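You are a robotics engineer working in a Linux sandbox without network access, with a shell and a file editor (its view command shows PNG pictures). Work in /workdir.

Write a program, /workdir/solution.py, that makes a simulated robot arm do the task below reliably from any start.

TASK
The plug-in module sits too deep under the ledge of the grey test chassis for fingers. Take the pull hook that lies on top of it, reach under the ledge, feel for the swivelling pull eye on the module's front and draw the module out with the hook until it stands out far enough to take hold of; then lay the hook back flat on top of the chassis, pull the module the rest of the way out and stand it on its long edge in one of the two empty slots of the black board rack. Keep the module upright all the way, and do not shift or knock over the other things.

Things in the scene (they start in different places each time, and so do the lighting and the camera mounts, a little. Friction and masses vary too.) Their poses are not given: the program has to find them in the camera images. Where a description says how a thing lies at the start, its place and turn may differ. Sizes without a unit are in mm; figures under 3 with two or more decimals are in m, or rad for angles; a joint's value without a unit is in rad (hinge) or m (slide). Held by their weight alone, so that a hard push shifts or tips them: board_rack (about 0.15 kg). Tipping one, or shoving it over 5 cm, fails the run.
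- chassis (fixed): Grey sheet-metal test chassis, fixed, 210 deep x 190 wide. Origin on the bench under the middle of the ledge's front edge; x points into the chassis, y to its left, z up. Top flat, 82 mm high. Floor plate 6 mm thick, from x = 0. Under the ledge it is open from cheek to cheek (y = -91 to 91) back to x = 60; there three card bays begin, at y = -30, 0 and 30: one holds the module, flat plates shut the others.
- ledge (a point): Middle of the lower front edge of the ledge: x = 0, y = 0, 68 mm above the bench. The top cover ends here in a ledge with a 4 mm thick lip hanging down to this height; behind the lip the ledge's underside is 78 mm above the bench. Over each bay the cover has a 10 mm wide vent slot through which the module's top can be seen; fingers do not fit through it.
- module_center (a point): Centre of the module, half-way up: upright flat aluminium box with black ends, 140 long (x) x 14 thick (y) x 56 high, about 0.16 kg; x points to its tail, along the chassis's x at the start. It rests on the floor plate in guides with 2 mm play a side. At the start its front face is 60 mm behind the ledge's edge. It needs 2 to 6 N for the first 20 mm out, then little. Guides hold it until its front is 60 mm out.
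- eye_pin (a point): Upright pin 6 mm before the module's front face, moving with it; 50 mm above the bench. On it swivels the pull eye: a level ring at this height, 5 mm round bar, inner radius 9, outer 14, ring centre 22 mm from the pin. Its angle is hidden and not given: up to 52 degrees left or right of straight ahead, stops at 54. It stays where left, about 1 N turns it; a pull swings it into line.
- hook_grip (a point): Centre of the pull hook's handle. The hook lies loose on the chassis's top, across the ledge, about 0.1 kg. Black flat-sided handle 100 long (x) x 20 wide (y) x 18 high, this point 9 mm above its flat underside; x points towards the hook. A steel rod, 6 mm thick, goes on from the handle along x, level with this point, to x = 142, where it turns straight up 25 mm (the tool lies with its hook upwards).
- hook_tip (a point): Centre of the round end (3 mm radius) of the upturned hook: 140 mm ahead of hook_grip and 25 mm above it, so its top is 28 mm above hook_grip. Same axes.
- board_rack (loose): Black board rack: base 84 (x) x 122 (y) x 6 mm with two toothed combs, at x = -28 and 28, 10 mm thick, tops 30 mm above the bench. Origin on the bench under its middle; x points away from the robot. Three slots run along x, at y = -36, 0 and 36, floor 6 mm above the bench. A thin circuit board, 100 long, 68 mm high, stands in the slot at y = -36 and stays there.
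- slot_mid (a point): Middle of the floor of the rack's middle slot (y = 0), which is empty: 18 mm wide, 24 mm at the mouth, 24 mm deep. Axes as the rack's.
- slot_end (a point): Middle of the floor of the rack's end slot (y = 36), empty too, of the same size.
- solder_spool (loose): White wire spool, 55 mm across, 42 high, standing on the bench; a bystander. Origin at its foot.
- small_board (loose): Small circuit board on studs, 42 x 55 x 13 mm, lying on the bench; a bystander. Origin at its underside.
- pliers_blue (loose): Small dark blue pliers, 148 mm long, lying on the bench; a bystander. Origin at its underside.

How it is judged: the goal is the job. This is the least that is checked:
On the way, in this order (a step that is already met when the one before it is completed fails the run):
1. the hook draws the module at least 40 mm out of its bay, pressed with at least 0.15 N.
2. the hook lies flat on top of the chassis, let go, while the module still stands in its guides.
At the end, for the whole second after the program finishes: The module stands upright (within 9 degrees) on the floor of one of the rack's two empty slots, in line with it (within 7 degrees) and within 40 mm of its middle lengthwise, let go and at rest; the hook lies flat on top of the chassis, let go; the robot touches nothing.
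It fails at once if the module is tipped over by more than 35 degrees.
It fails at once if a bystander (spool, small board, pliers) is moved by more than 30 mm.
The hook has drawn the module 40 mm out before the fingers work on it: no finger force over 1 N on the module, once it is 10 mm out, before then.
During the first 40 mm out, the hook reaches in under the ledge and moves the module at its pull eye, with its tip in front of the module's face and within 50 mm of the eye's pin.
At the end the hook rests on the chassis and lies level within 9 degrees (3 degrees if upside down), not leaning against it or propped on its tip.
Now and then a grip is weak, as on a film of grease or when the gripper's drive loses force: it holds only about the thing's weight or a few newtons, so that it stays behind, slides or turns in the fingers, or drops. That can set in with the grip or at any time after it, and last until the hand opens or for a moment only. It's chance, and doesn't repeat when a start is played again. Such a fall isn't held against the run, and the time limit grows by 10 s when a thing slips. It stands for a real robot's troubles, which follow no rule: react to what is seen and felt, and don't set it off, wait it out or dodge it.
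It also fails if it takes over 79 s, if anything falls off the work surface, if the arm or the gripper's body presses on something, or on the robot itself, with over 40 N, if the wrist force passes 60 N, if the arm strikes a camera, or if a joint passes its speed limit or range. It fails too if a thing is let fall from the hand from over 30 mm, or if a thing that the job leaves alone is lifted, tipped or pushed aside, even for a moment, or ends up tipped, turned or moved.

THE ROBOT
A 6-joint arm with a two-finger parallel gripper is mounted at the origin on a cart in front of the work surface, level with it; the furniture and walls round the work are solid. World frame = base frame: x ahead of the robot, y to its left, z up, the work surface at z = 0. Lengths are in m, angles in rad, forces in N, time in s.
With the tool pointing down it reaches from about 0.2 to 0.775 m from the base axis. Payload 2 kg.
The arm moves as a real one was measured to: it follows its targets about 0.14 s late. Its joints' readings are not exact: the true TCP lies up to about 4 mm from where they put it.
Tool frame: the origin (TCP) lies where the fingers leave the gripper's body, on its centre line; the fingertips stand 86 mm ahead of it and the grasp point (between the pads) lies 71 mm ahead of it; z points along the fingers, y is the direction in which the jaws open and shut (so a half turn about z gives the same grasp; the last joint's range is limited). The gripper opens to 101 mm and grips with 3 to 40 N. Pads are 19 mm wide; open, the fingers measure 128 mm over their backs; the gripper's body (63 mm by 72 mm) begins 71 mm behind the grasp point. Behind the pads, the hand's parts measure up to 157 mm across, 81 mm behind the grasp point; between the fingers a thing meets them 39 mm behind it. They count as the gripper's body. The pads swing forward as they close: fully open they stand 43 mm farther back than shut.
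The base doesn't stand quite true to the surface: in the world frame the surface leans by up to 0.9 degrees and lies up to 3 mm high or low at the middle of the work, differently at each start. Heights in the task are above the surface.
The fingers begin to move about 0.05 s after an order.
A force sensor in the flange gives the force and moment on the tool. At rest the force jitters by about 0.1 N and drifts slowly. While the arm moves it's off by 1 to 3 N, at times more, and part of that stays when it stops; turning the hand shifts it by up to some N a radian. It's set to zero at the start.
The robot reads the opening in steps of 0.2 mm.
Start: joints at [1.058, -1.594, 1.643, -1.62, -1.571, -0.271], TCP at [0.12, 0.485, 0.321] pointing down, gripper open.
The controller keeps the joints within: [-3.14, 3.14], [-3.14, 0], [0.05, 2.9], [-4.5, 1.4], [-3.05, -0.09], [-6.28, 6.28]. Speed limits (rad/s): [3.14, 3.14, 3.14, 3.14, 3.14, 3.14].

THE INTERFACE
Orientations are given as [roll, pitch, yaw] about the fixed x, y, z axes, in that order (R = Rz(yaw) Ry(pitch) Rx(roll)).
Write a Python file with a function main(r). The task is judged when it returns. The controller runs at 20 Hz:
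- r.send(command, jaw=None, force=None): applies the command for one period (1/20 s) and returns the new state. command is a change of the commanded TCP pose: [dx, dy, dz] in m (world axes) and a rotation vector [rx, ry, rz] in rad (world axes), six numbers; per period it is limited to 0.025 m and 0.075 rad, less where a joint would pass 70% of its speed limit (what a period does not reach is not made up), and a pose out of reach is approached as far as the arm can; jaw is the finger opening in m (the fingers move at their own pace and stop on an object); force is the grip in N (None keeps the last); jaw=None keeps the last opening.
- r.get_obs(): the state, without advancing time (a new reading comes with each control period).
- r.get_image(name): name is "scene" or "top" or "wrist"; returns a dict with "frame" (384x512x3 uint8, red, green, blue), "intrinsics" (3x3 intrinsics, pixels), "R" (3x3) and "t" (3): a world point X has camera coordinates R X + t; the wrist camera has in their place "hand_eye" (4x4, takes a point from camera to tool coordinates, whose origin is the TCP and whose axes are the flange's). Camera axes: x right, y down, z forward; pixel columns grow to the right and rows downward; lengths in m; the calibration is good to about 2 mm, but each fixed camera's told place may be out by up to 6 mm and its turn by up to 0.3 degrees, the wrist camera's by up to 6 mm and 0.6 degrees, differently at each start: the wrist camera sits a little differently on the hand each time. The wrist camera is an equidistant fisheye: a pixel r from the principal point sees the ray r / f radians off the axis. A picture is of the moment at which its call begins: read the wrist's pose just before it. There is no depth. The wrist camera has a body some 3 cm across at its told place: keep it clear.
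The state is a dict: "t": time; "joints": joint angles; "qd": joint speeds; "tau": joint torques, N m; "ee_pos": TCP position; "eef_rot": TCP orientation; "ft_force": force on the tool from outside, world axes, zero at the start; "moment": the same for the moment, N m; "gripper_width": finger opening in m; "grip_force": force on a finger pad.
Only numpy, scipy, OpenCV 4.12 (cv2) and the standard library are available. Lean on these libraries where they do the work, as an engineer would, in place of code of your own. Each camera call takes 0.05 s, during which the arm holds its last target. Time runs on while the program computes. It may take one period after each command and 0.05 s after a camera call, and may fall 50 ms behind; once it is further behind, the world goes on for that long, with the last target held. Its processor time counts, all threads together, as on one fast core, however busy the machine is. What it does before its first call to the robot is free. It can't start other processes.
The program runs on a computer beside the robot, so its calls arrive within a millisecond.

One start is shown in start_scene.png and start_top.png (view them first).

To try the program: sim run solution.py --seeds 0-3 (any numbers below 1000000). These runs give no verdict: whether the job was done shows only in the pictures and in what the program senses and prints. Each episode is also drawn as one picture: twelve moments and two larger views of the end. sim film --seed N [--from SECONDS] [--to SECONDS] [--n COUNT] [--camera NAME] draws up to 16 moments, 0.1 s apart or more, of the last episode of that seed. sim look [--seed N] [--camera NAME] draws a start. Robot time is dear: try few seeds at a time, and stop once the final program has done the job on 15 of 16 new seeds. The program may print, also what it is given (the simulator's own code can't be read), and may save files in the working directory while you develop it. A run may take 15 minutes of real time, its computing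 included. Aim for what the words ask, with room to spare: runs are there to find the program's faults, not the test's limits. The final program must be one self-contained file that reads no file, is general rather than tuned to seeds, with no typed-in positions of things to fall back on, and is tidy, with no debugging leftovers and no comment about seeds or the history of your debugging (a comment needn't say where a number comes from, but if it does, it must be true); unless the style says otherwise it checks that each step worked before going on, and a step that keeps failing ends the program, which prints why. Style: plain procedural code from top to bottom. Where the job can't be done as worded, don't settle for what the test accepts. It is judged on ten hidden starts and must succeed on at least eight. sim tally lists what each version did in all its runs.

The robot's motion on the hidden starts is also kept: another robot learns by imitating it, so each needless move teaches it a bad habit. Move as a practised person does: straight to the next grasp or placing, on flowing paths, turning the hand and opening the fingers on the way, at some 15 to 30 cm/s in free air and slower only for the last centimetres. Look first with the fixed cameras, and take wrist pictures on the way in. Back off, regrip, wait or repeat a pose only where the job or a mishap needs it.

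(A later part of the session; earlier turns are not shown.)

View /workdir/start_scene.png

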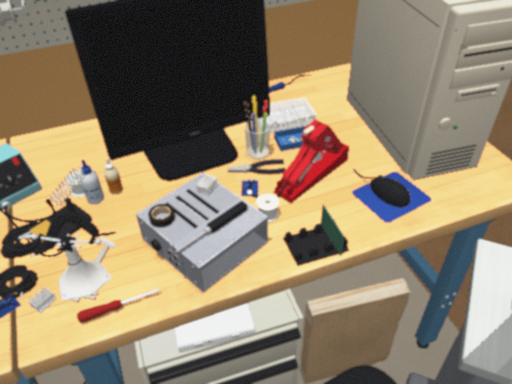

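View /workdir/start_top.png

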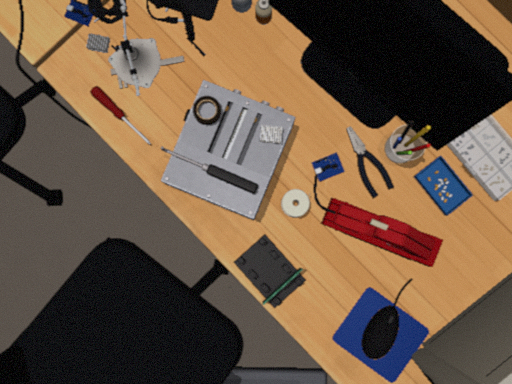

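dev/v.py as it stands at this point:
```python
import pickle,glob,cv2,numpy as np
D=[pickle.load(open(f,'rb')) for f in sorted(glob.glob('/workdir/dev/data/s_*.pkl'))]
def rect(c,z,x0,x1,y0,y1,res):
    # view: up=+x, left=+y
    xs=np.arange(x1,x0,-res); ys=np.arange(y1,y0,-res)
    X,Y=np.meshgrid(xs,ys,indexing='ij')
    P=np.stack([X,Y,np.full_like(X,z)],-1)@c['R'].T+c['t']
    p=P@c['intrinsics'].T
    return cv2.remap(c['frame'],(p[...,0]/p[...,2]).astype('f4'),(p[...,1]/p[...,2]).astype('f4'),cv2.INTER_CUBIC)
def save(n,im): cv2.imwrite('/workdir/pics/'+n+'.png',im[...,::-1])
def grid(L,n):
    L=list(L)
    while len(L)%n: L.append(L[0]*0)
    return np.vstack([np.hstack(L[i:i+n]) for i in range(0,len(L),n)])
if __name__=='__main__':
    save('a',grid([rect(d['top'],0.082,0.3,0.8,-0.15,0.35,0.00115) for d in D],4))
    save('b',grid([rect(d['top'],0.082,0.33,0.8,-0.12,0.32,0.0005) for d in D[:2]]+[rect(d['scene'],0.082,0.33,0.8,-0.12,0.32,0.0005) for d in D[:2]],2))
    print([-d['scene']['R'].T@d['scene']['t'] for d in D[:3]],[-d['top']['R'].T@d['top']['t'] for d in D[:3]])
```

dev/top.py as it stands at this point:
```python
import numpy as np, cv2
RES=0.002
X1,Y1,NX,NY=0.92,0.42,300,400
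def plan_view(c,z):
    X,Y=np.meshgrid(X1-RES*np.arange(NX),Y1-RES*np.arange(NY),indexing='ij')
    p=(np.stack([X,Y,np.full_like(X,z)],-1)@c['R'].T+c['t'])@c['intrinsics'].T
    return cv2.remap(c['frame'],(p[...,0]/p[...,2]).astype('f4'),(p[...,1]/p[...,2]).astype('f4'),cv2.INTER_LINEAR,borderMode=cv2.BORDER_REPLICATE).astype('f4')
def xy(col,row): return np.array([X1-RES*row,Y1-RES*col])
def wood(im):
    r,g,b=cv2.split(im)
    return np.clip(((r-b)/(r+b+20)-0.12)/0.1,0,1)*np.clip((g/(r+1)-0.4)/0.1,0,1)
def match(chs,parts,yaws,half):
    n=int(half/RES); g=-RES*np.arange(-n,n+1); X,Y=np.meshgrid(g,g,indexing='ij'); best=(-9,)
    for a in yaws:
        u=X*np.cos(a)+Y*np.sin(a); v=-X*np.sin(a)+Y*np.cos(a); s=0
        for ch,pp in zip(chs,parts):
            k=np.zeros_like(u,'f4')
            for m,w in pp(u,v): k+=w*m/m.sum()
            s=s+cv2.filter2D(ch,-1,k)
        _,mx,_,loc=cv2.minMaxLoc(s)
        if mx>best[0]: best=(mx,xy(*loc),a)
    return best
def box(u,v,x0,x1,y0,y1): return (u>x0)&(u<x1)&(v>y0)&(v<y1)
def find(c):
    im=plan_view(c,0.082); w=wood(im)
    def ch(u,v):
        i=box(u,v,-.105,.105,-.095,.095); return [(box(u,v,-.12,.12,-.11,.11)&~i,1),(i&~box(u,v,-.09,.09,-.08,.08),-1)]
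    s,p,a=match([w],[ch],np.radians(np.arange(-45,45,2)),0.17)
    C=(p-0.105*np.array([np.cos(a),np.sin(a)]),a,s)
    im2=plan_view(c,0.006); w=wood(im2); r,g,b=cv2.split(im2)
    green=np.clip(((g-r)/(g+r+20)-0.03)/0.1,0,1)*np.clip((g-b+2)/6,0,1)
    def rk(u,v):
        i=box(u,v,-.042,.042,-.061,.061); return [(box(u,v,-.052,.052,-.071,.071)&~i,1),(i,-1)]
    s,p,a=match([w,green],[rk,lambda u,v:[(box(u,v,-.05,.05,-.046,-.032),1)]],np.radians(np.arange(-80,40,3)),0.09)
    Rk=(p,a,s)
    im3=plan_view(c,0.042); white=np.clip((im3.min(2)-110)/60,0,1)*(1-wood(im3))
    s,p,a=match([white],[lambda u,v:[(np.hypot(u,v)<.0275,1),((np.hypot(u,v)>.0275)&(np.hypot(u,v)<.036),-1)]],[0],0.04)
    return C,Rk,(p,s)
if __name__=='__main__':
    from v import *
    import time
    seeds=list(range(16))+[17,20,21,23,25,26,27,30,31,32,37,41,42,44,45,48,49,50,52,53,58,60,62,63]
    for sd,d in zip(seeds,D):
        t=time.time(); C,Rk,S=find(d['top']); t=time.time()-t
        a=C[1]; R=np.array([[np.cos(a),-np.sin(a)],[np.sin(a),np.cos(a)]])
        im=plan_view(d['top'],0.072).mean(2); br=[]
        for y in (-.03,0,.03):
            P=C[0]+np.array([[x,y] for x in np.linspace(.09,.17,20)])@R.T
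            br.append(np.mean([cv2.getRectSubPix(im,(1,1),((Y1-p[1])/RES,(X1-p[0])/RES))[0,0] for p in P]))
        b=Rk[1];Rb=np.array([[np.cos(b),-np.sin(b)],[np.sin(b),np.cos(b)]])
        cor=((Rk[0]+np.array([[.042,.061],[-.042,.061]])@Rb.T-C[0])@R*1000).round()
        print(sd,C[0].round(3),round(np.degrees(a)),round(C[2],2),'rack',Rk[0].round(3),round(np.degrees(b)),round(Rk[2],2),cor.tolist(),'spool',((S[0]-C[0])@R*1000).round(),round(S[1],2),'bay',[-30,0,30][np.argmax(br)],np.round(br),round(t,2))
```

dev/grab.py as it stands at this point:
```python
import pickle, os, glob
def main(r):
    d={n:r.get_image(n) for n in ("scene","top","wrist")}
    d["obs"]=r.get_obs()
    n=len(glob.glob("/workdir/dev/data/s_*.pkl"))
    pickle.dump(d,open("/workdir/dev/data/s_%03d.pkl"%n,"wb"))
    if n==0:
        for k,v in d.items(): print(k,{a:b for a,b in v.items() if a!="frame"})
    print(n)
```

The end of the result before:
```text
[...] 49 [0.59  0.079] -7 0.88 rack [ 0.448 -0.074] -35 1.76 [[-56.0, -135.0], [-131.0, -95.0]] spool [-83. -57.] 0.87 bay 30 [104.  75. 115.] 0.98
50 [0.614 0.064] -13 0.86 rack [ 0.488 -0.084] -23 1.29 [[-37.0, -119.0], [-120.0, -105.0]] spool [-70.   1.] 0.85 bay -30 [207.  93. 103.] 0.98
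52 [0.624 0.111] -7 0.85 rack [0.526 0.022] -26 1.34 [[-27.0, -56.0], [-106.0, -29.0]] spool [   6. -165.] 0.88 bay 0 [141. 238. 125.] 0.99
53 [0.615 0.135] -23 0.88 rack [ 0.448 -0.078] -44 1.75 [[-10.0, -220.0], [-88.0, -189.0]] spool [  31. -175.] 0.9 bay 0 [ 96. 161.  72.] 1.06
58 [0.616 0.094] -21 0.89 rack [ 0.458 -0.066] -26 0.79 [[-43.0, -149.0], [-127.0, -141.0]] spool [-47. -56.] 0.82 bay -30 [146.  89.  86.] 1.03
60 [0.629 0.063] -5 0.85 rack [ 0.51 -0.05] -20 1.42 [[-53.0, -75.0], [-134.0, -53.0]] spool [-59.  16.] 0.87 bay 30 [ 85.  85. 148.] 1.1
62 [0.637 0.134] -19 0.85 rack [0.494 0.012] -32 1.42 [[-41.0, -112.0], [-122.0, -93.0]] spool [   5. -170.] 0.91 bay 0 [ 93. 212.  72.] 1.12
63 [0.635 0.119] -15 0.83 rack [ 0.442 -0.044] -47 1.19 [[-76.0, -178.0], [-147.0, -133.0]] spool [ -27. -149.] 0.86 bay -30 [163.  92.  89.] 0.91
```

```bash
cd /workdir/dev; python3 - <<'E'
src=open('top.py').read().split("if __name__")[0]
src+='''
import pickle
from scipy.spatial.transform import Rotation as Rot
def main(r):
    top=r.get_image('top'); C,Rk,S=find(top); o=r.get_obs()
    st=dict(p=o['ee_pos'].copy(),R=Rot.from_euler('xyz',o['eef_rot'])); log=[]; pics=[]
    Rc=Rot.from_euler('z',C[1]); c0=np.r_[C[0],0]
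    def step(p,R,jaw=None):
        o=r.send(np.r_[p-st['p'],(R*st['R'].inv()).as_rotvec()],jaw=jaw); st['p']=p;st['R']=R; log.append((p,R.as_rotvec(),o))
    def snap(n):
        o=r.get_obs(); pics.append((n,o,r.get_image('wrist')))
    def go(p,R,T,jaw=None,every=0,wait=8,name=None):
        p0,R0=st['p'],st['R']; n=int(T*20); rv=(R*R0.inv()).as_rotvec()
        for i in range(1,n+1):
            s=i/n; s=s*s*(3-2*s); step(p0+s*(p-p0),Rot.from_rotvec(s*rv)*R0,jaw)
            if every and i%every==0: snap('m%d'%i)
        for i in range(wait): step(p,R)
        if name: snap(name)
    W=lambda x,y,z: c0+Rc.apply([x,y,z])
    D=lambda a: Rc*Rot.from_euler('xyz',[np.pi,0,np.radians(a)])
    go(W(.045,-.01,.27),D(90),2.5,jaw=.045,every=8,name='above')
    go(W(.045,-.01,.20),D(90),1,name='low')
    go(W(-.03,0,.25),D(0),2,jaw=.02,name='turned')
    go(W(-.15,0,.2),D(0),1.2,name='front')
    go(W(-.13,0,.125),D(0),1,name='front low')
    print(len(log))
    go(W(-.07,0,.125),D(0),1.5,name='in')
    go(W(-.07,.04,.125),D(0),2)
    go(W(-.07,0,.125),D(0),1)
    go(W(-.07,0,.15),D(0),1.5)
    go(W(-.07,0,.125),D(0),1.5)
    go(W(-.13,0,.125),D(0),1.5)
    print(len(log))
    Rr=Rot.from_euler('z',Rk[1]); 
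    Dr=Rr*Rot.from_euler('xyz',[np.pi,0,0])
    go(W(-.15,0,.2),D(0),1)
    go(np.r_[Rk[0],0]+Rr.apply([-.04,.036,.2]),Dr,1.5,jaw=.014,name='rack')
    go(np.r_[Rk[0],0]+Rr.apply([-.04,.036,.15]),Dr,1,name='rack low')
    go(W(-.15,0,.2),D(0),1.5,jaw=0)
    T=lambda p,a: Rc*Rot.from_euler('y',-np.radians(p))*Rot.from_euler('xyz',[np.pi,0,np.radians(a)])
    go(W(-.13,0,.13),T(30,0),1.5,name='t30')
    go(W(-.14,-.03,.11),T(50,90),2.5,name='t50')
    go(W(-.13,-.06,.075),T(62,90),1.5,name='t62')
    pickle.dump(dict(log=log,pics=pics,C=C,Rk=Rk,top=top),open('/workdir/dev/data/ex.pkl','wb'))
'''
open('ex.py','w').write(src)
E
cd ..; time sim run dev/ex.py --seeds 0
```

```text
seed 0: ran (37.01 s, 0.41 s of it while the program computed)
  peaks (forces smoothed over 0.04 s; joint_speed as a share of its limit): {'wrist_N': 2.03, 'joint_speed': 0.38}
  printed:
    194
    422
seed 0 drawn, picture: /workdir/pics/film_41_0.png
1 run

real	1m25.167s
user	0m0.046s
sys	0m0.012s
```

```bash
cd /workdir/dev; cat > v4.py <<'E'
from v import *
E=pickle.load(open('data/ex.pkl','rb'))
L=[]
for n,o,c in E['pics']:
    f=c['frame'].copy(); cv2.putText(f,n,(5,20),0,.7,(255,0,0),2); L.append(f)
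save('a',grid(L[2:14],3)); save('b',grid([cv2.resize(f,None,fx=1.8,fy=1.8,interpolation=cv2.INTER_CUBIC) for f in L[13:]],2))
np.set_printoptions(precision=2,suppress=True,linewidth=150)
for i,(p,rv,o) in enumerate(E['log'][:425]):
    if i>185 and i%3==0 or i%10==0: print(i,p*1000,(o['ee_pos']-p)*1000,o['ft_force'],o['moment']*10,round(o['gripper_width'],4))
E
python3 v4.py
```

View /workdir/pics/a.png

View /workdir/pics/b.png

View /workdir/pics/film_41_0.png

```text
0 [120.35 484.98 321.15] [-0.61  0.46  0.05] [-0.13  0.01 -0.15] [0.08 0.15 0.05] 0.1008
10 [185.04 436.73 314.86] [-23.25  17.56   2.32] [-1.35  1.4  -0.07] [ 0.89  1.32 -0.01] 0.0451
20 [320.58 335.63 301.7 ] [-38.39  29.62   3.89] [-0.28  1.63  0.35] [ 0.22  0.51 -0.12] 0.0451
30 [476.36 219.43 286.56] [-40.08  31.13   4.16] [-0.09  0.35 -0.95] [-0.01 -0.33  0.  ] 0.0451
40 [601.77 125.87 274.38] [-19.49  14.85   1.86] [ 2.51  0.49 -1.43] [-1.03 -1.41 -0.02] 0.0451
50 [646.86  92.24 270.  ] [-2.21  1.58  0.11] [ 1.34 -0.57 -0.8 ] [-0.22 -0.87 -0.03] 0.0451
60 [646.86  92.24 265.75] [ 0.03 -0.    3.64] [ 0.41 -0.26  0.29] [ 0.11 -0.2   0.06] 0.0451
70 [646.86  92.24 219.72] [ 0.07  0.01 13.41] [ 0.99 -0.47 -0.8 ] [-0.19 -0.36  0.01] 0.0451
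80 [646.86  92.24 200.  ] [-0.05 -0.01  0.51] [ 1.13 -0.56 -0.41] [-0.07 -0.29  0.09] 0.0451
90 [644.06  93.89 202.15] [ 1.86 -1.12 -1.51] [ 1.41 -0.11 -0.56] [-0.24 -0.81 -0.16] 0.021
100 [626.25 104.42 215.82] [ 5.69 -3.37 -4.42] [ 4.79 -2.63 -0.1 ] [-0.7  -1.69 -0.32] 0.0201
110 [602.34 118.56 234.18] [ 6.29 -3.71 -4.81] [ 7.12 -6.74 -0.6 ] [-2.27 -2.49 -0.68] 0.0201
120 [584.53 129.09 247.85] [ 3.62 -2.12 -2.77] [  6.92 -10.78   0.37] [-3.6  -2.39 -1.06] 0.0201
130 [581.73 130.75 250.  ] [ 0.03 -0.01 -0.03] [  7.35 -13.04  -0.61] [-4.46 -2.51 -1.29] 0.0201
140 [559.02 140.39 239.72] [12.22 -5.2   5.47] [  7.05 -12.91   0.12] [-4.65 -2.74 -1.33] 0.0201
150 [493.98 168.   210.28] [16.78 -7.    7.62] [  7.06 -12.68   0.09] [-4.23 -2.44 -1.31] 0.0201
160 [471.27 177.64 200.  ] [ 0.68 -0.27  0.35] [  6.85 -13.21  -0.04] [-4.33 -2.08 -1.24] 0.0201
170 [474.15 176.42 188.28] [-1.85  0.83  7.94] [  7.08 -12.57  -0.14] [-4.25 -2.27 -1.37] 0.0201
180 [486.8  171.04 136.72] [-3.14  1.37 13.03] [  6.08 -11.85  -1.11] [-4.22 -2.25 -1.3 ] 0.0201
186 [489.68 169.82 125.  ] [-0.69  0.25  2.49] [  7.12 -13.02  -0.07] [-4.25 -2.68 -1.3 ] 0.0201
189 [489.68 169.82 125.  ] [-0.13  0.03  0.26] [  7.   -12.16  -0.03] [-4.05 -2.34 -1.23] 0.0201
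190 [489.68 169.82 125.  ] [-0.08  0.    0.12] [  6.94 -11.98   0.14] [-3.97 -2.33 -1.34] 0.0201
192 [489.68 169.82 125.  ] [-0.04  0.01  0.01] [  6.83 -12.22   0.03] [-4.15 -2.41 -1.26] 0.0201
195 [490.39 169.52 125.  ] [-0.67  0.28 -0.01] [  6.78 -12.2    0.38] [-3.87 -2.37 -1.28] 0.0201
198 [493.77 168.09 125.  ] [-2.79  1.2  -0.  ] [  7.11 -12.08  -0.55] [-4.   -2.15 -1.29] 0.0201
200 [497.3  166.59 125.  ] [-4.17  1.77 -0.  ] [  6.91 -12.52  -0.05] [-4.07 -2.09 -1.18] 0.0201
201 [499.37 165.71 125.  ] [-4.75  2.03 -0.  ] [  6.17 -12.99  -0.77] [-4.19 -1.91 -1.31] 0.0201
204 [506.51 162.68 125.  ] [-6.16  2.64  0.01] [  5.86 -12.94  -0.12] [-4.15 -1.94 -1.24] 0.0201
207 [514.54 159.27 125.  ] [-7.    2.99 -0.01] [  7.   -12.87  -1.02] [-4.11 -2.34 -1.38] 0.0201
210 [522.79 155.77 125.  ] [-7.26  3.11  0.  ] [  6.35 -12.35  -0.02] [-4.03 -2.3  -1.17] 0.0201
213 [530.59 152.46 125.  ] [-6.93  2.96 -0.01] [  7.17 -12.61  -0.08] [-4.25 -2.45 -1.31] 0.0201
216 [537.29 149.61 125.  ] [-6.01  2.55  0.  ] [  6.44 -12.65  -0.19] [-4.23 -2.31 -1.28] 0.0201
219 [542.23 147.52 125.  ] [-4.52  1.91 -0.02] [  6.69 -13.15  -0.95] [-4.4  -2.41 -1.33] 0.0201
220 [543.37 147.03 125.  ] [-3.9   1.66 -0.03] [  6.92 -11.96  -0.74] [-4.15 -2.44 -1.37] 0.0201
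222 [544.73 146.45 125.  ] [-2.43  1.01 -0.02] [  6.95 -12.16  -0.52] [-4.23 -2.49 -1.18] 0.0201
225 [544.91 146.38 125.  ] [-0.46  0.17 -0.03] [  6.31 -11.93  -0.12] [-4.   -2.26 -1.2 ] 0.0201
228 [544.91 146.38 125.  ] [-0.07  0.02 -0.02] [  6.06 -11.85  -0.17] [-4.05 -2.23 -1.16] 0.0201
230 [544.91 146.38 125.  ] [-0.03  0.   -0.02] [  6.33 -11.93  -0.1 ] [-3.97 -2.25 -1.14] 0.0201
231 [544.91 146.38 125.  ] [-0.02 -0.    0.  ] [  6.43 -12.    -0.02] [-3.86 -2.26 -1.12] 0.0201
234 [545.16 146.97 125.  ] [-0.24 -0.45 -0.01] [  6.76 -11.47  -0.07] [-3.9  -2.13 -1.2 ] 0.0201
237 [545.86 148.61 125.  ] [-0.58 -1.37  0.  ] [  6.88 -12.76   0.19] [-4.44 -2.32 -1.25] 0.0201
240 [546.93 151.13 125.  ] [-0.92 -2.14 -0.01] [  7.02 -12.35  -0.18] [-4.29 -2.3  -1.27] 0.0201
243 [548.29 154.33 125.  ] [-1.19 -2.77 -0.01] [  6.57 -13.13  -0.58] [-4.58 -2.23 -1.29] 0.0201
246 [549.86 158.03 125.  ] [-1.38 -3.22 -0.01] [  6.25 -12.55  -0.2 ] [-4.19 -2.06 -1.12] 0.0201
249 [551.56 162.04 125.  ] [-1.5  -3.51 -0.01] [  6.62 -12.88  -0.43] [-4.3  -2.36 -1.26] 0.0201
250 [552.14 163.41 125.  ] [-1.52 -3.6  -0.02] [  7.04 -12.94  -0.24] [-4.37 -2.36 -1.38] 0.0201
252 [553.31 166.17 125.  ] [-1.54 -3.65  0.01] [  6.92 -13.19  -0.45] [-4.4  -2.41 -1.35] 0.0201
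255 [555.04 170.24 125.  ] [-1.54 -3.61 -0.01] [  6.42 -12.72   0.26] [-4.17 -2.34 -1.31] 0.0201
258 [556.66 174.06 125.  ] [-1.44 -3.39 -0.  ] [  6.82 -12.6   -0.  ] [-4.21 -2.44 -1.36] 0.0201
260 [557.65 176.38 125.  ] [-1.35 -3.18  0.  ] [  6.7  -12.63   0.18] [-4.32 -2.28 -1.32] 0.0201
261 [558.1  177.44 125.  ] [-1.3  -3.03 -0.01] [  6.87 -12.48  -0.13] [-4.29 -2.27 -1.33] 0.0201
264 [559.27 180.21 125.  ] [-1.07 -2.5  -0.01] [  6.65 -12.65  -0.08] [-4.21 -2.32 -1.15] 0.0201
267 [560.1  182.17 125.  ] [-0.78 -1.79 -0.02] [  6.99 -13.36  -0.39] [-4.48 -2.4  -1.38] 0.0201
270 [560.51 183.13 125.  ] [-0.42 -0.94 -0.02] [  6.91 -13.32  -0.31] [-4.43 -2.31 -1.3 ] 0.0201
273 [560.54 183.2  125.  ] [-0.09 -0.18 -0.02] [  6.93 -12.9   -0.78] [-4.27 -2.27 -1.26] 0.0201
276 [560.54 183.2  125.  ] [-0.03 -0.01 -0.03] [  6.86 -12.9   -0.62] [-4.4  -2.3  -1.35] 0.0201
279 [560.54 183.2  125.  ] [-0.03  0.   -0.03] [  6.95 -12.63  -0.66] [-4.33 -2.31 -1.28] 0.0201
280 [560.43 182.93 125.  ] [ 0.09  0.26 -0.02] [  7.11 -12.85  -0.79] [-4.35 -2.28 -1.37] 0.0201
282 [559.59 180.96 125.  ] [ 0.79  1.86 -0.02] [  6.9  -12.99  -0.3 ] [-4.17 -2.54 -1.3 ] 0.0201
285 [557.16 175.24 125.  ] [ 1.98  4.74 -0.04] [  7.26 -12.69  -0.76] [-3.96 -2.39 -1.34] 0.0201
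288 [553.89 167.54 125.  ] [ 2.78  6.6  -0.02] [  7.09 -12.38  -0.32] [-3.96 -2.46 -1.25] 0.0201
290 [551.56 162.04 125.  ] [ 3.    7.1  -0.01] [  7.9  -12.     0.08] [-3.92 -2.68 -1.29] 0.0201
291 [550.41 159.34 125.  ] [ 3.04  7.14 -0.  ] [  8.45 -12.23  -1.04] [-4.07 -2.61 -1.32] 0.0201
294 [547.35 152.13 125.  ] [ 2.72  6.41 -0.02] [  6.91 -12.42  -0.18] [-4.26 -2.34 -1.25] 0.0201
297 [545.35 147.41 125.  ] [1.85 4.33 0.  ] [  7.33 -11.92  -0.28] [-4.26 -2.46 -1.22] 0.0201
300 [544.91 146.38 125.  ] [0.54 1.24 0.02] [  6.91 -12.33  -0.21] [-4.28 -2.26 -1.23] 0.0201
303 [544.91 146.38 125.  ] [ 0.06  0.15 -0.  ] [  7.12 -12.12  -0.06] [-4.14 -2.3  -1.34] 0.0201
306 [544.91 146.38 125.  ] [-0.   -0.   -0.02] [  6.78 -12.21   0.01] [-4.1  -2.37 -1.31] 0.0201
309 [544.91 146.38 125.32] [-0.01  0.   -0.31] [  6.88 -12.23  -0.14] [-4.11 -2.44 -1.28] 0.0201
310 [544.91 146.38 125.7 ] [-0.02  0.   -0.61] [  7.08 -11.99  -0.34] [-3.98 -2.4  -1.28] 0.0201
312 [544.91 146.38 126.85] [-0.03 -0.   -1.28] [  6.85 -11.73  -0.3 ] [-4.05 -2.32 -1.09] 0.0201
315 [544.91 146.38 129.39] [-0.03 -0.01 -2.19] [  7.3  -12.33  -0.38] [-4.11 -2.4  -1.23] 0.0201
318 [544.91 146.38 132.62] [-0.03  0.   -2.81] [  7.29 -13.36  -0.33] [-4.36 -2.49 -1.24] 0.0201
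320 [544.91 146.38 135.01] [-0.02 -0.   -3.08] [  7.09 -12.25   0.38] [-4.16 -2.36 -1.26] 0.0201
321 [544.91 146.38 136.25] [-0.02 -0.   -3.19] [  6.75 -12.3   -0.34] [-4.32 -2.3  -1.29] 0.0201
324 [544.91 146.38 139.99] [-0.01 -0.   -3.28] [  6.41 -12.65  -0.76] [-4.3  -2.37 -1.25] 0.0201
327 [544.91 146.38 143.52] [-0.01  0.   -3.15] [  6.58 -13.25  -1.02] [-4.6  -2.28 -1.37] 0.0201
330 [544.91 146.38 146.55] [-0.   -0.   -2.73] [  6.53 -11.96  -1.42] [-4.32 -2.11 -1.23] 0.0201
333 [544.91 146.38 148.79] [-0.    0.01 -2.04] [  6.34 -11.99  -0.63] [-4.11 -2.24 -1.2 ] 0.0201
336 [544.91 146.38 149.92] [ 0.    0.01 -1.09] [  7.06 -12.13  -1.02] [-4.22 -2.37 -1.28] 0.0201
339 [544.91 146.38 150.  ] [-0.01  0.01 -0.2 ] [  7.56 -12.43  -0.33] [-4.15 -2.63 -1.26] 0.0201
340 [544.91 146.38 150.  ] [ 0.01 -0.   -0.1 ] [  7.52 -12.29  -0.26] [-4.16 -2.58 -1.3 ] 0.0201
342 [544.91 146.38 150.  ] [-0.    0.   -0.02] [  7.2  -12.27  -0.49] [-4.18 -2.55 -1.44] 0.0201
345 [544.91 146.38 150.  ] [-0.03  0.   -0.03] [  7.46 -12.36  -0.31] [-4.18 -2.59 -1.31] 0.0201
348 [544.91 146.38 149.3 ] [-0.02 -0.    0.58] [  7.38 -12.37  -0.1 ] [-4.26 -2.57 -1.34] 0.0201
350 [544.91 146.38 148.15] [ 0.01 -0.    1.27] [  7.13 -12.54  -0.34] [-4.26 -2.46 -1.42] 0.0201
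351 [544.91 146.38 147.4 ] [0.   0.01 1.58] [  7.29 -12.26  -0.75] [-4.19 -2.32 -1.23] 0.0201
354 [544.91 146.38 144.6 ] [-0.    0.    2.39] [  7.33 -11.94  -0.03] [-4.23 -2.41 -1.28] 0.0201
357 [544.91 146.38 141.2 ] [ 0.01 -0.02  2.95] [  7.68 -12.98   0.03] [-4.49 -2.68 -1.54] 0.0201
360 [544.91 146.38 137.5 ] [-0.01  0.    3.23] [  7.26 -12.45   0.37] [-4.16 -2.44 -1.34] 0.0201
363 [544.91 146.38 133.8 ] [-0.01 -0.01  3.24] [  6.76 -12.27  -0.05] [-4.07 -2.49 -1.31] 0.0201
366 [544.91 146.38 130.4 ] [-0.02  0.    3.01] [  6.91 -12.59  -0.27] [-4.25 -2.31 -1.29] 0.0201
369 [544.91 146.38 127.6 ] [-0.02 -0.01  2.5 ] [  7.91 -12.16   0.42] [-4.07 -2.67 -1.25] 0.0201
370 [544.91 146.38 126.85] [-0.03  0.01  2.27] [  7.67 -11.64   0.05] [-3.9  -2.56 -1.29] 0.0201
372 [544.91 146.38 125.7 ] [-0.03 -0.    1.72] [  6.94 -12.48   0.7 ] [-4.11 -2.49 -1.31] 0.0201
375 [544.91 146.38 125.  ] [-0.02  0.01  0.7 ] [  6.94 -12.64   0.14] [-4.07 -2.35 -1.27] 0.0201
378 [544.91 146.38 125.  ] [-0.03 -0.02  0.07] [  6.85 -12.3    0.19] [-4.09 -2.35 -1.34] 0.0201
380 [544.91 146.38 125.  ] [-0.02  0.    0.02] [  7.23 -12.37   0.45] [-4.15 -2.54 -1.15] 0.0201
381 [544.91 146.38 125.  ] [-0.01 -0.01  0.  ] [  7.23 -12.11   0.36] [-4.1  -2.46 -1.36] 0.0201
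384 [544.73 146.45 125.  ] [ 0.16 -0.08 -0.02] [  6.94 -12.02   0.41] [-3.99 -2.45 -1.33] 0.0201
387 [542.23 147.52 125.  ] [ 2.02 -0.86 -0.02] [  7.48 -12.44   0.01] [-4.2  -2.69 -1.36] 0.0201
390 [537.29 149.61 125.  ] [ 4.09 -1.77 -0.06] [  7.93 -12.41  -0.36] [-4.24 -2.77 -1.45] 0.0201
393 [530.59 152.46 125.  ] [ 5.74 -2.46 -0.03] [  6.98 -12.72  -0.17] [-4.27 -2.61 -1.28] 0.0201
396 [522.79 155.77 125.  ] [ 6.78 -2.89 -0.01] [  7.1  -12.85  -1.33] [-4.31 -2.49 -1.3 ] 0.0201
399 [514.54 159.27 125.  ] [ 7.22 -3.06 -0.01] [  6.94 -13.29  -0.38] [-4.38 -2.36 -1.36] 0.0201
400 [511.81 160.43 125.  ] [ 7.25 -3.07  0.01] [  7.89 -12.57   0.17] [-4.22 -2.51 -1.4 ] 0.0201
402 [506.51 162.68 125.  ] [ 7.1 -3.  -0. ] [  7.54 -12.72   0.65] [-4.09 -2.61 -1.32] 0.0201
405 [499.37 165.71 125.  ] [ 6.36 -2.69 -0.01] [  7.35 -12.6    0.97] [-4.19 -2.61 -1.36] 0.0201
408 [493.77 168.09 125.  ] [ 5.06 -2.12  0.02] [  7.1  -12.04  -0.87] [-4.11 -2.31 -1.36] 0.0201
410 [491.23 169.17 125.  ] [ 3.86 -1.63  0.01] [  7.22 -12.49  -0.67] [-4.3  -2.41 -1.4 ] 0.0201
411 [490.39 169.52 125.  ] [ 3.15 -1.33  0.  ] [  7.15 -11.88  -0.9 ] [-3.92 -2.32 -1.32] 0.0201
414 [489.68 169.82 125.  ] [ 0.86 -0.35  0.  ] [  7.7  -12.07  -0.2 ] [-4.01 -2.41 -1.34] 0.0201
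417 [489.68 169.82 125.  ] [ 0.1  -0.04 -0.01] [  7.6  -12.24   0.05] [-4.16 -2.4  -1.32] 0.0201
420 [489.68 169.82 125.  ] [ 0.    0.   -0.01] [  7.41 -12.48   0.02] [-4.12 -2.46 -1.39] 0.0201
423 [489.17 170.04 127.1 ] [ 0.43 -0.2  -1.97] [  7.25 -12.48  -0.12] [-4.18 -2.42 -1.3 ] 0.0201
```

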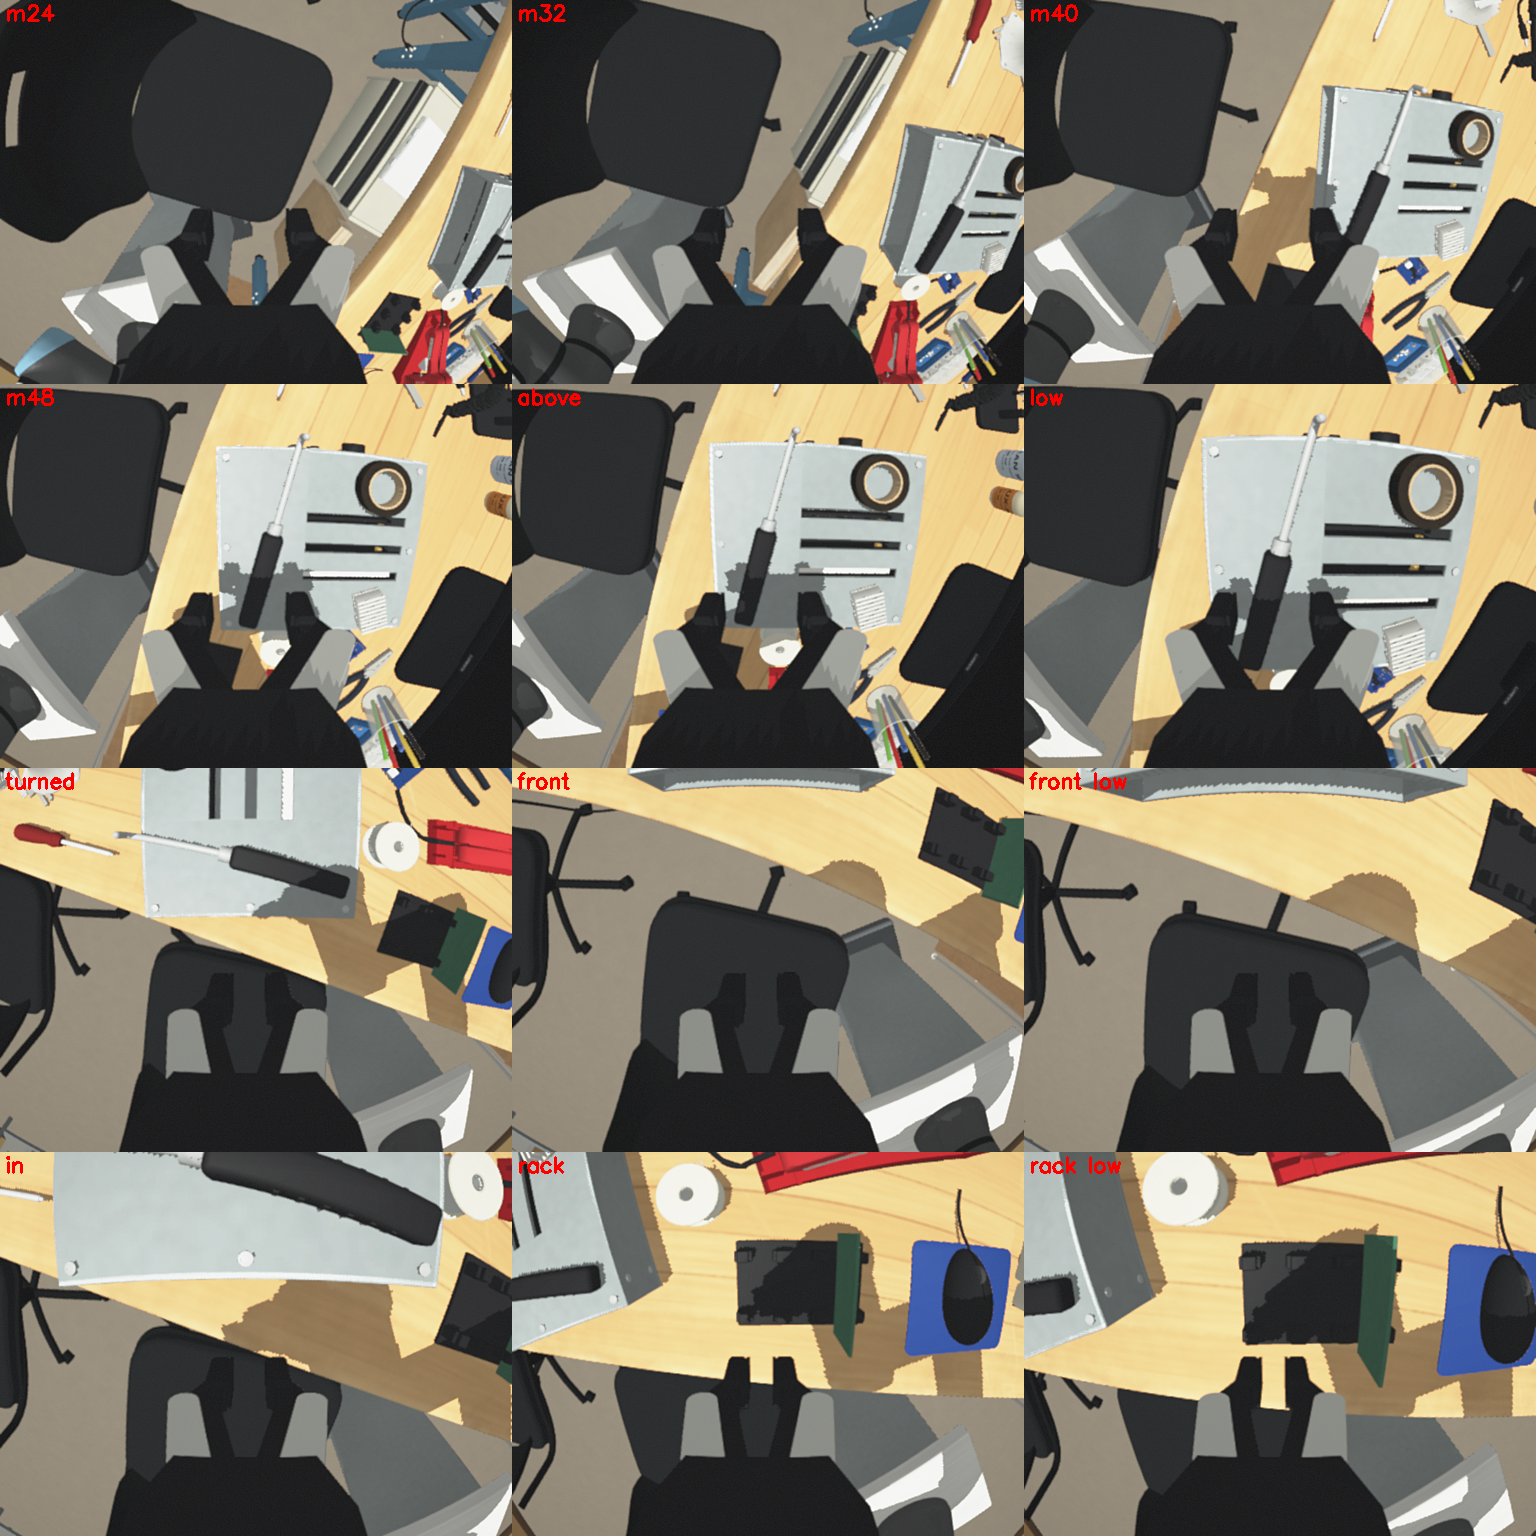

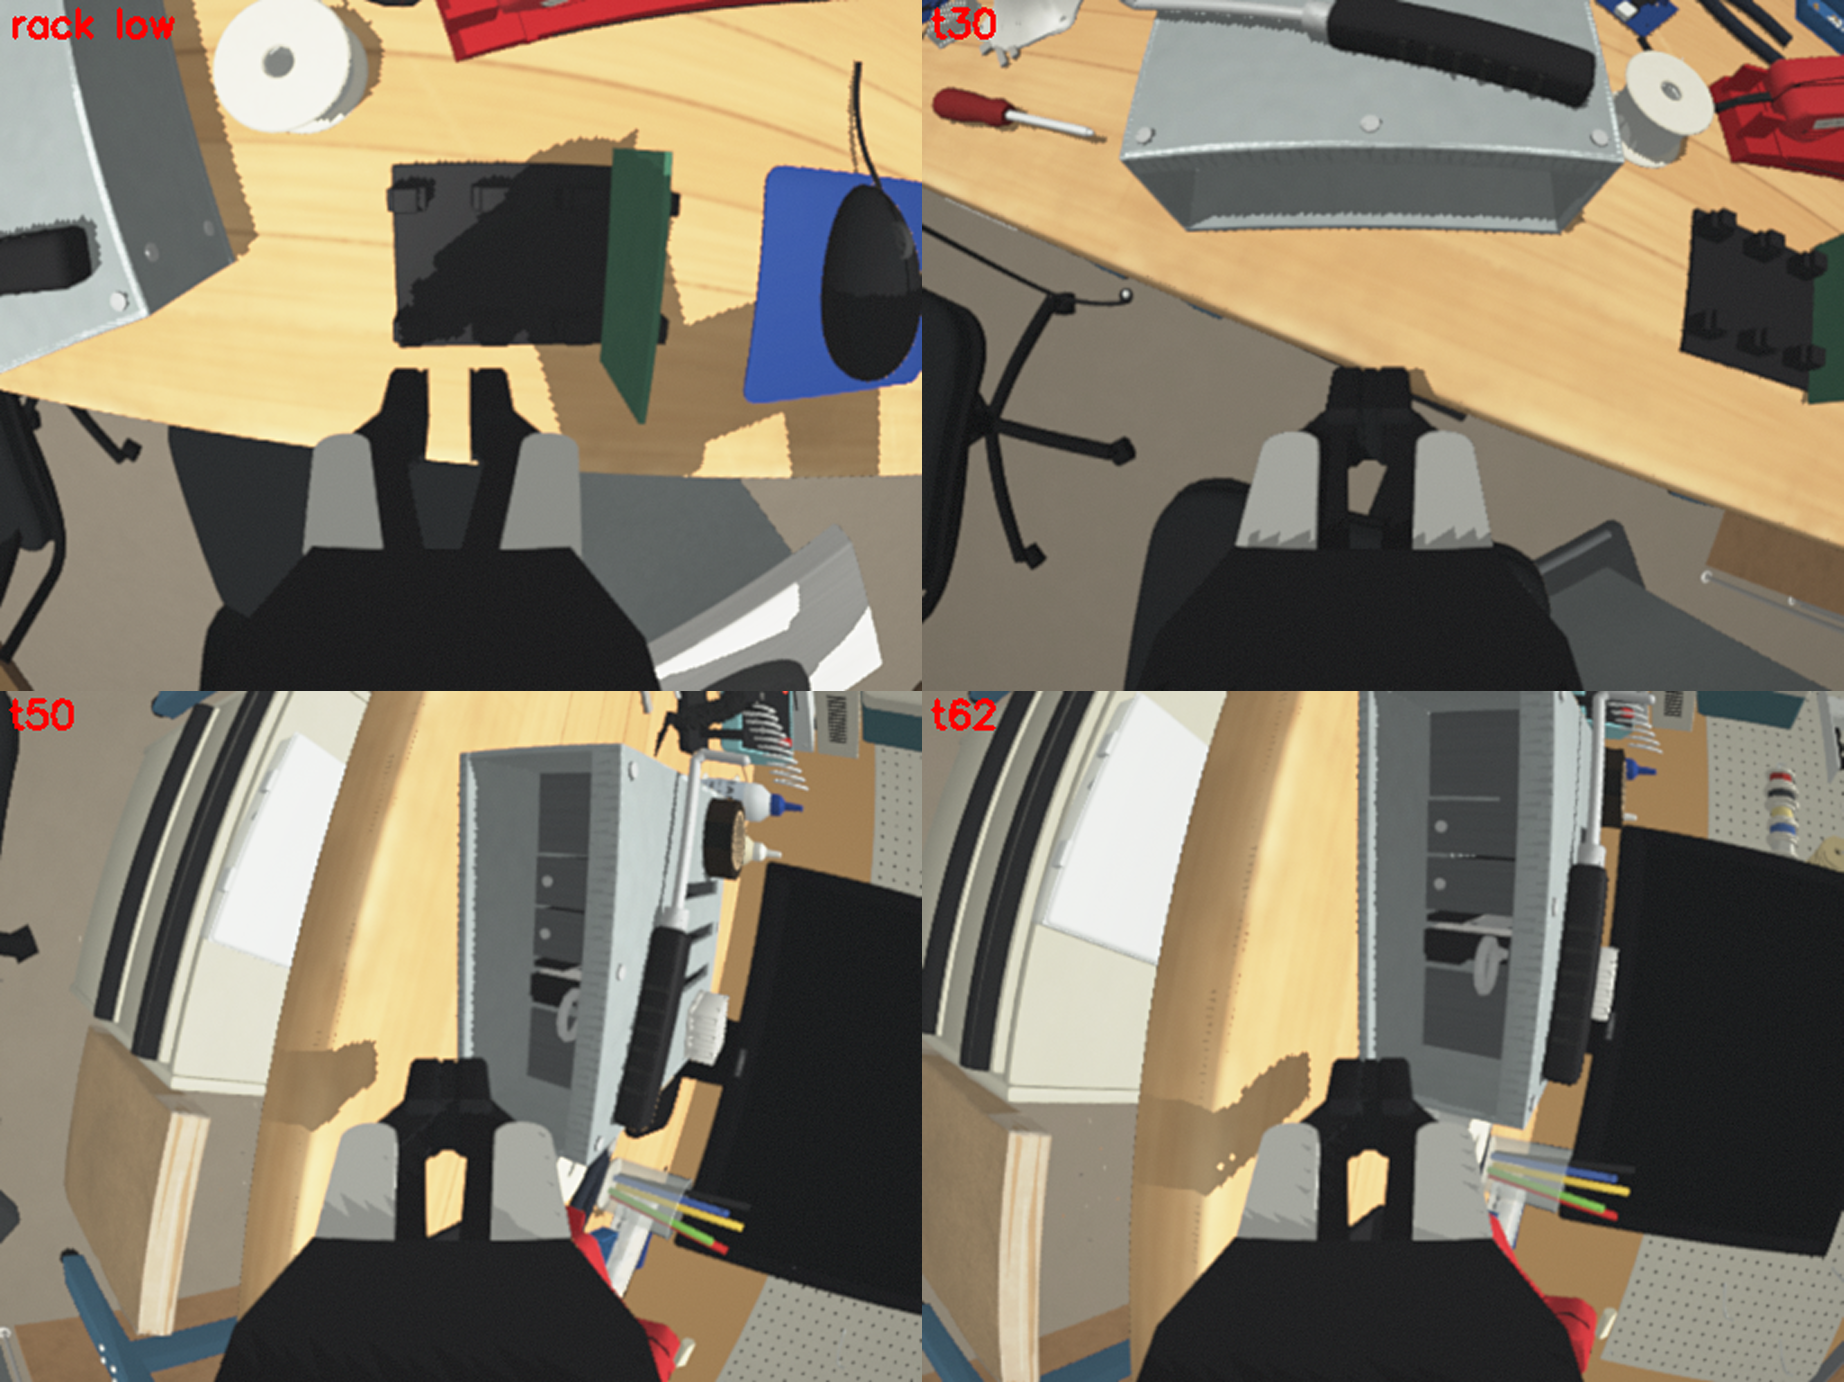

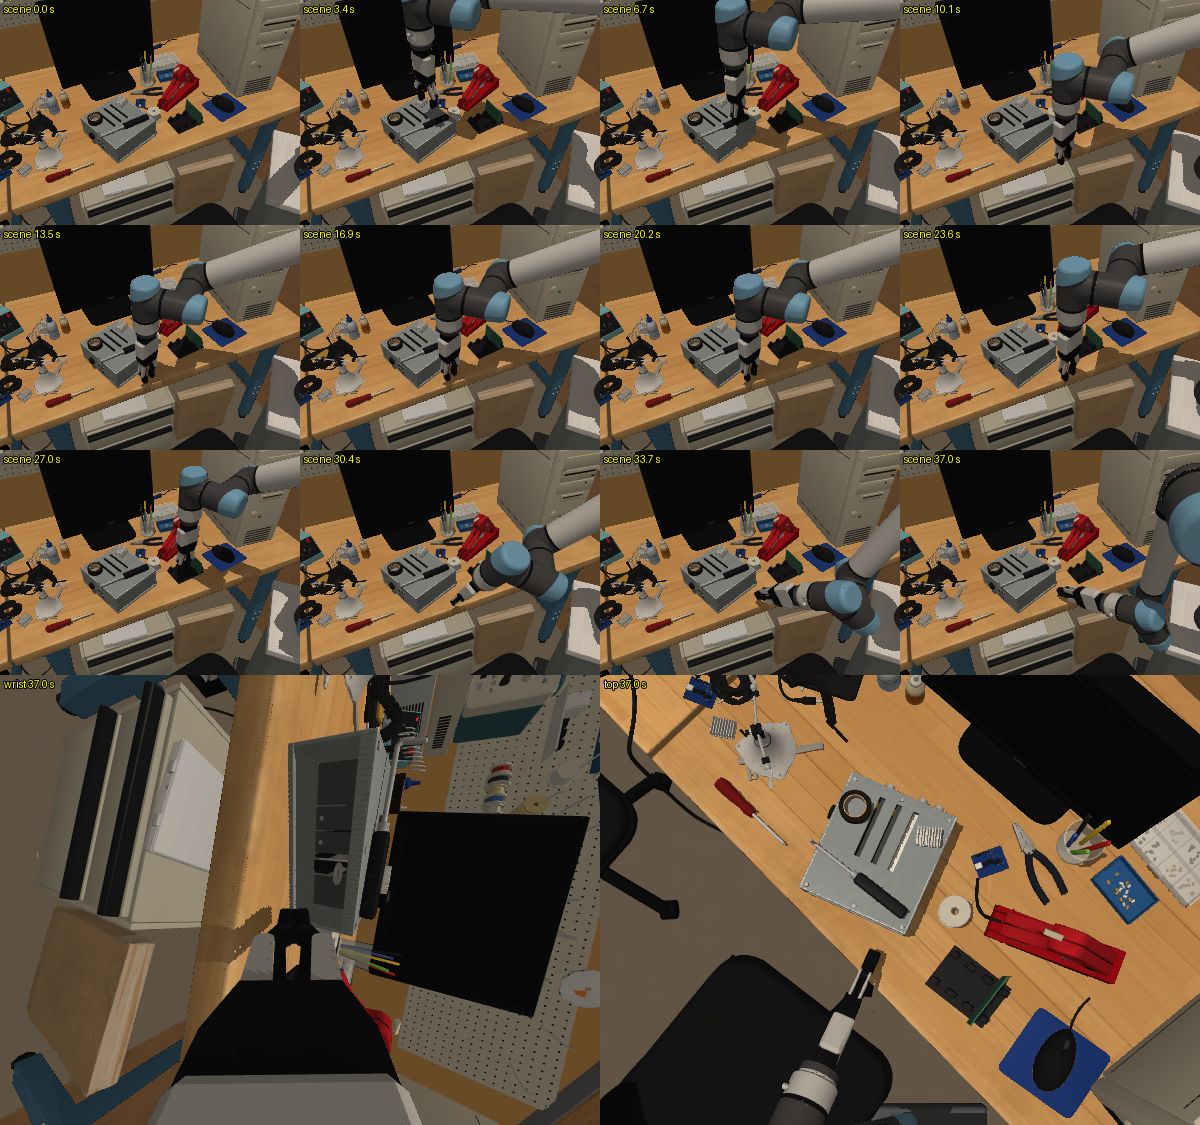

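```bash
cd /workdir/dev; cat > v5.py <<'E'
from v import *
E=pickle.load(open('data/ex.pkl','rb')); P={n:c['frame'] for n,o,c in E['pics']}
def z(n,x,y,w=150,h=150): 
    return cv2.resize((255*(P[n][y:y+h,x:x+w]/255)**0.7).astype('u1'),(600,600),interpolation=cv2.INTER_CUBIC)
save('a',grid([z('low',170,150),z('low',180,20),z('t62',250,80),z('rack low',170,170),z('rack low',200,60),z('in',20,40)],3))
E
python3 v5.py
```

View /workdir/pics/a.png

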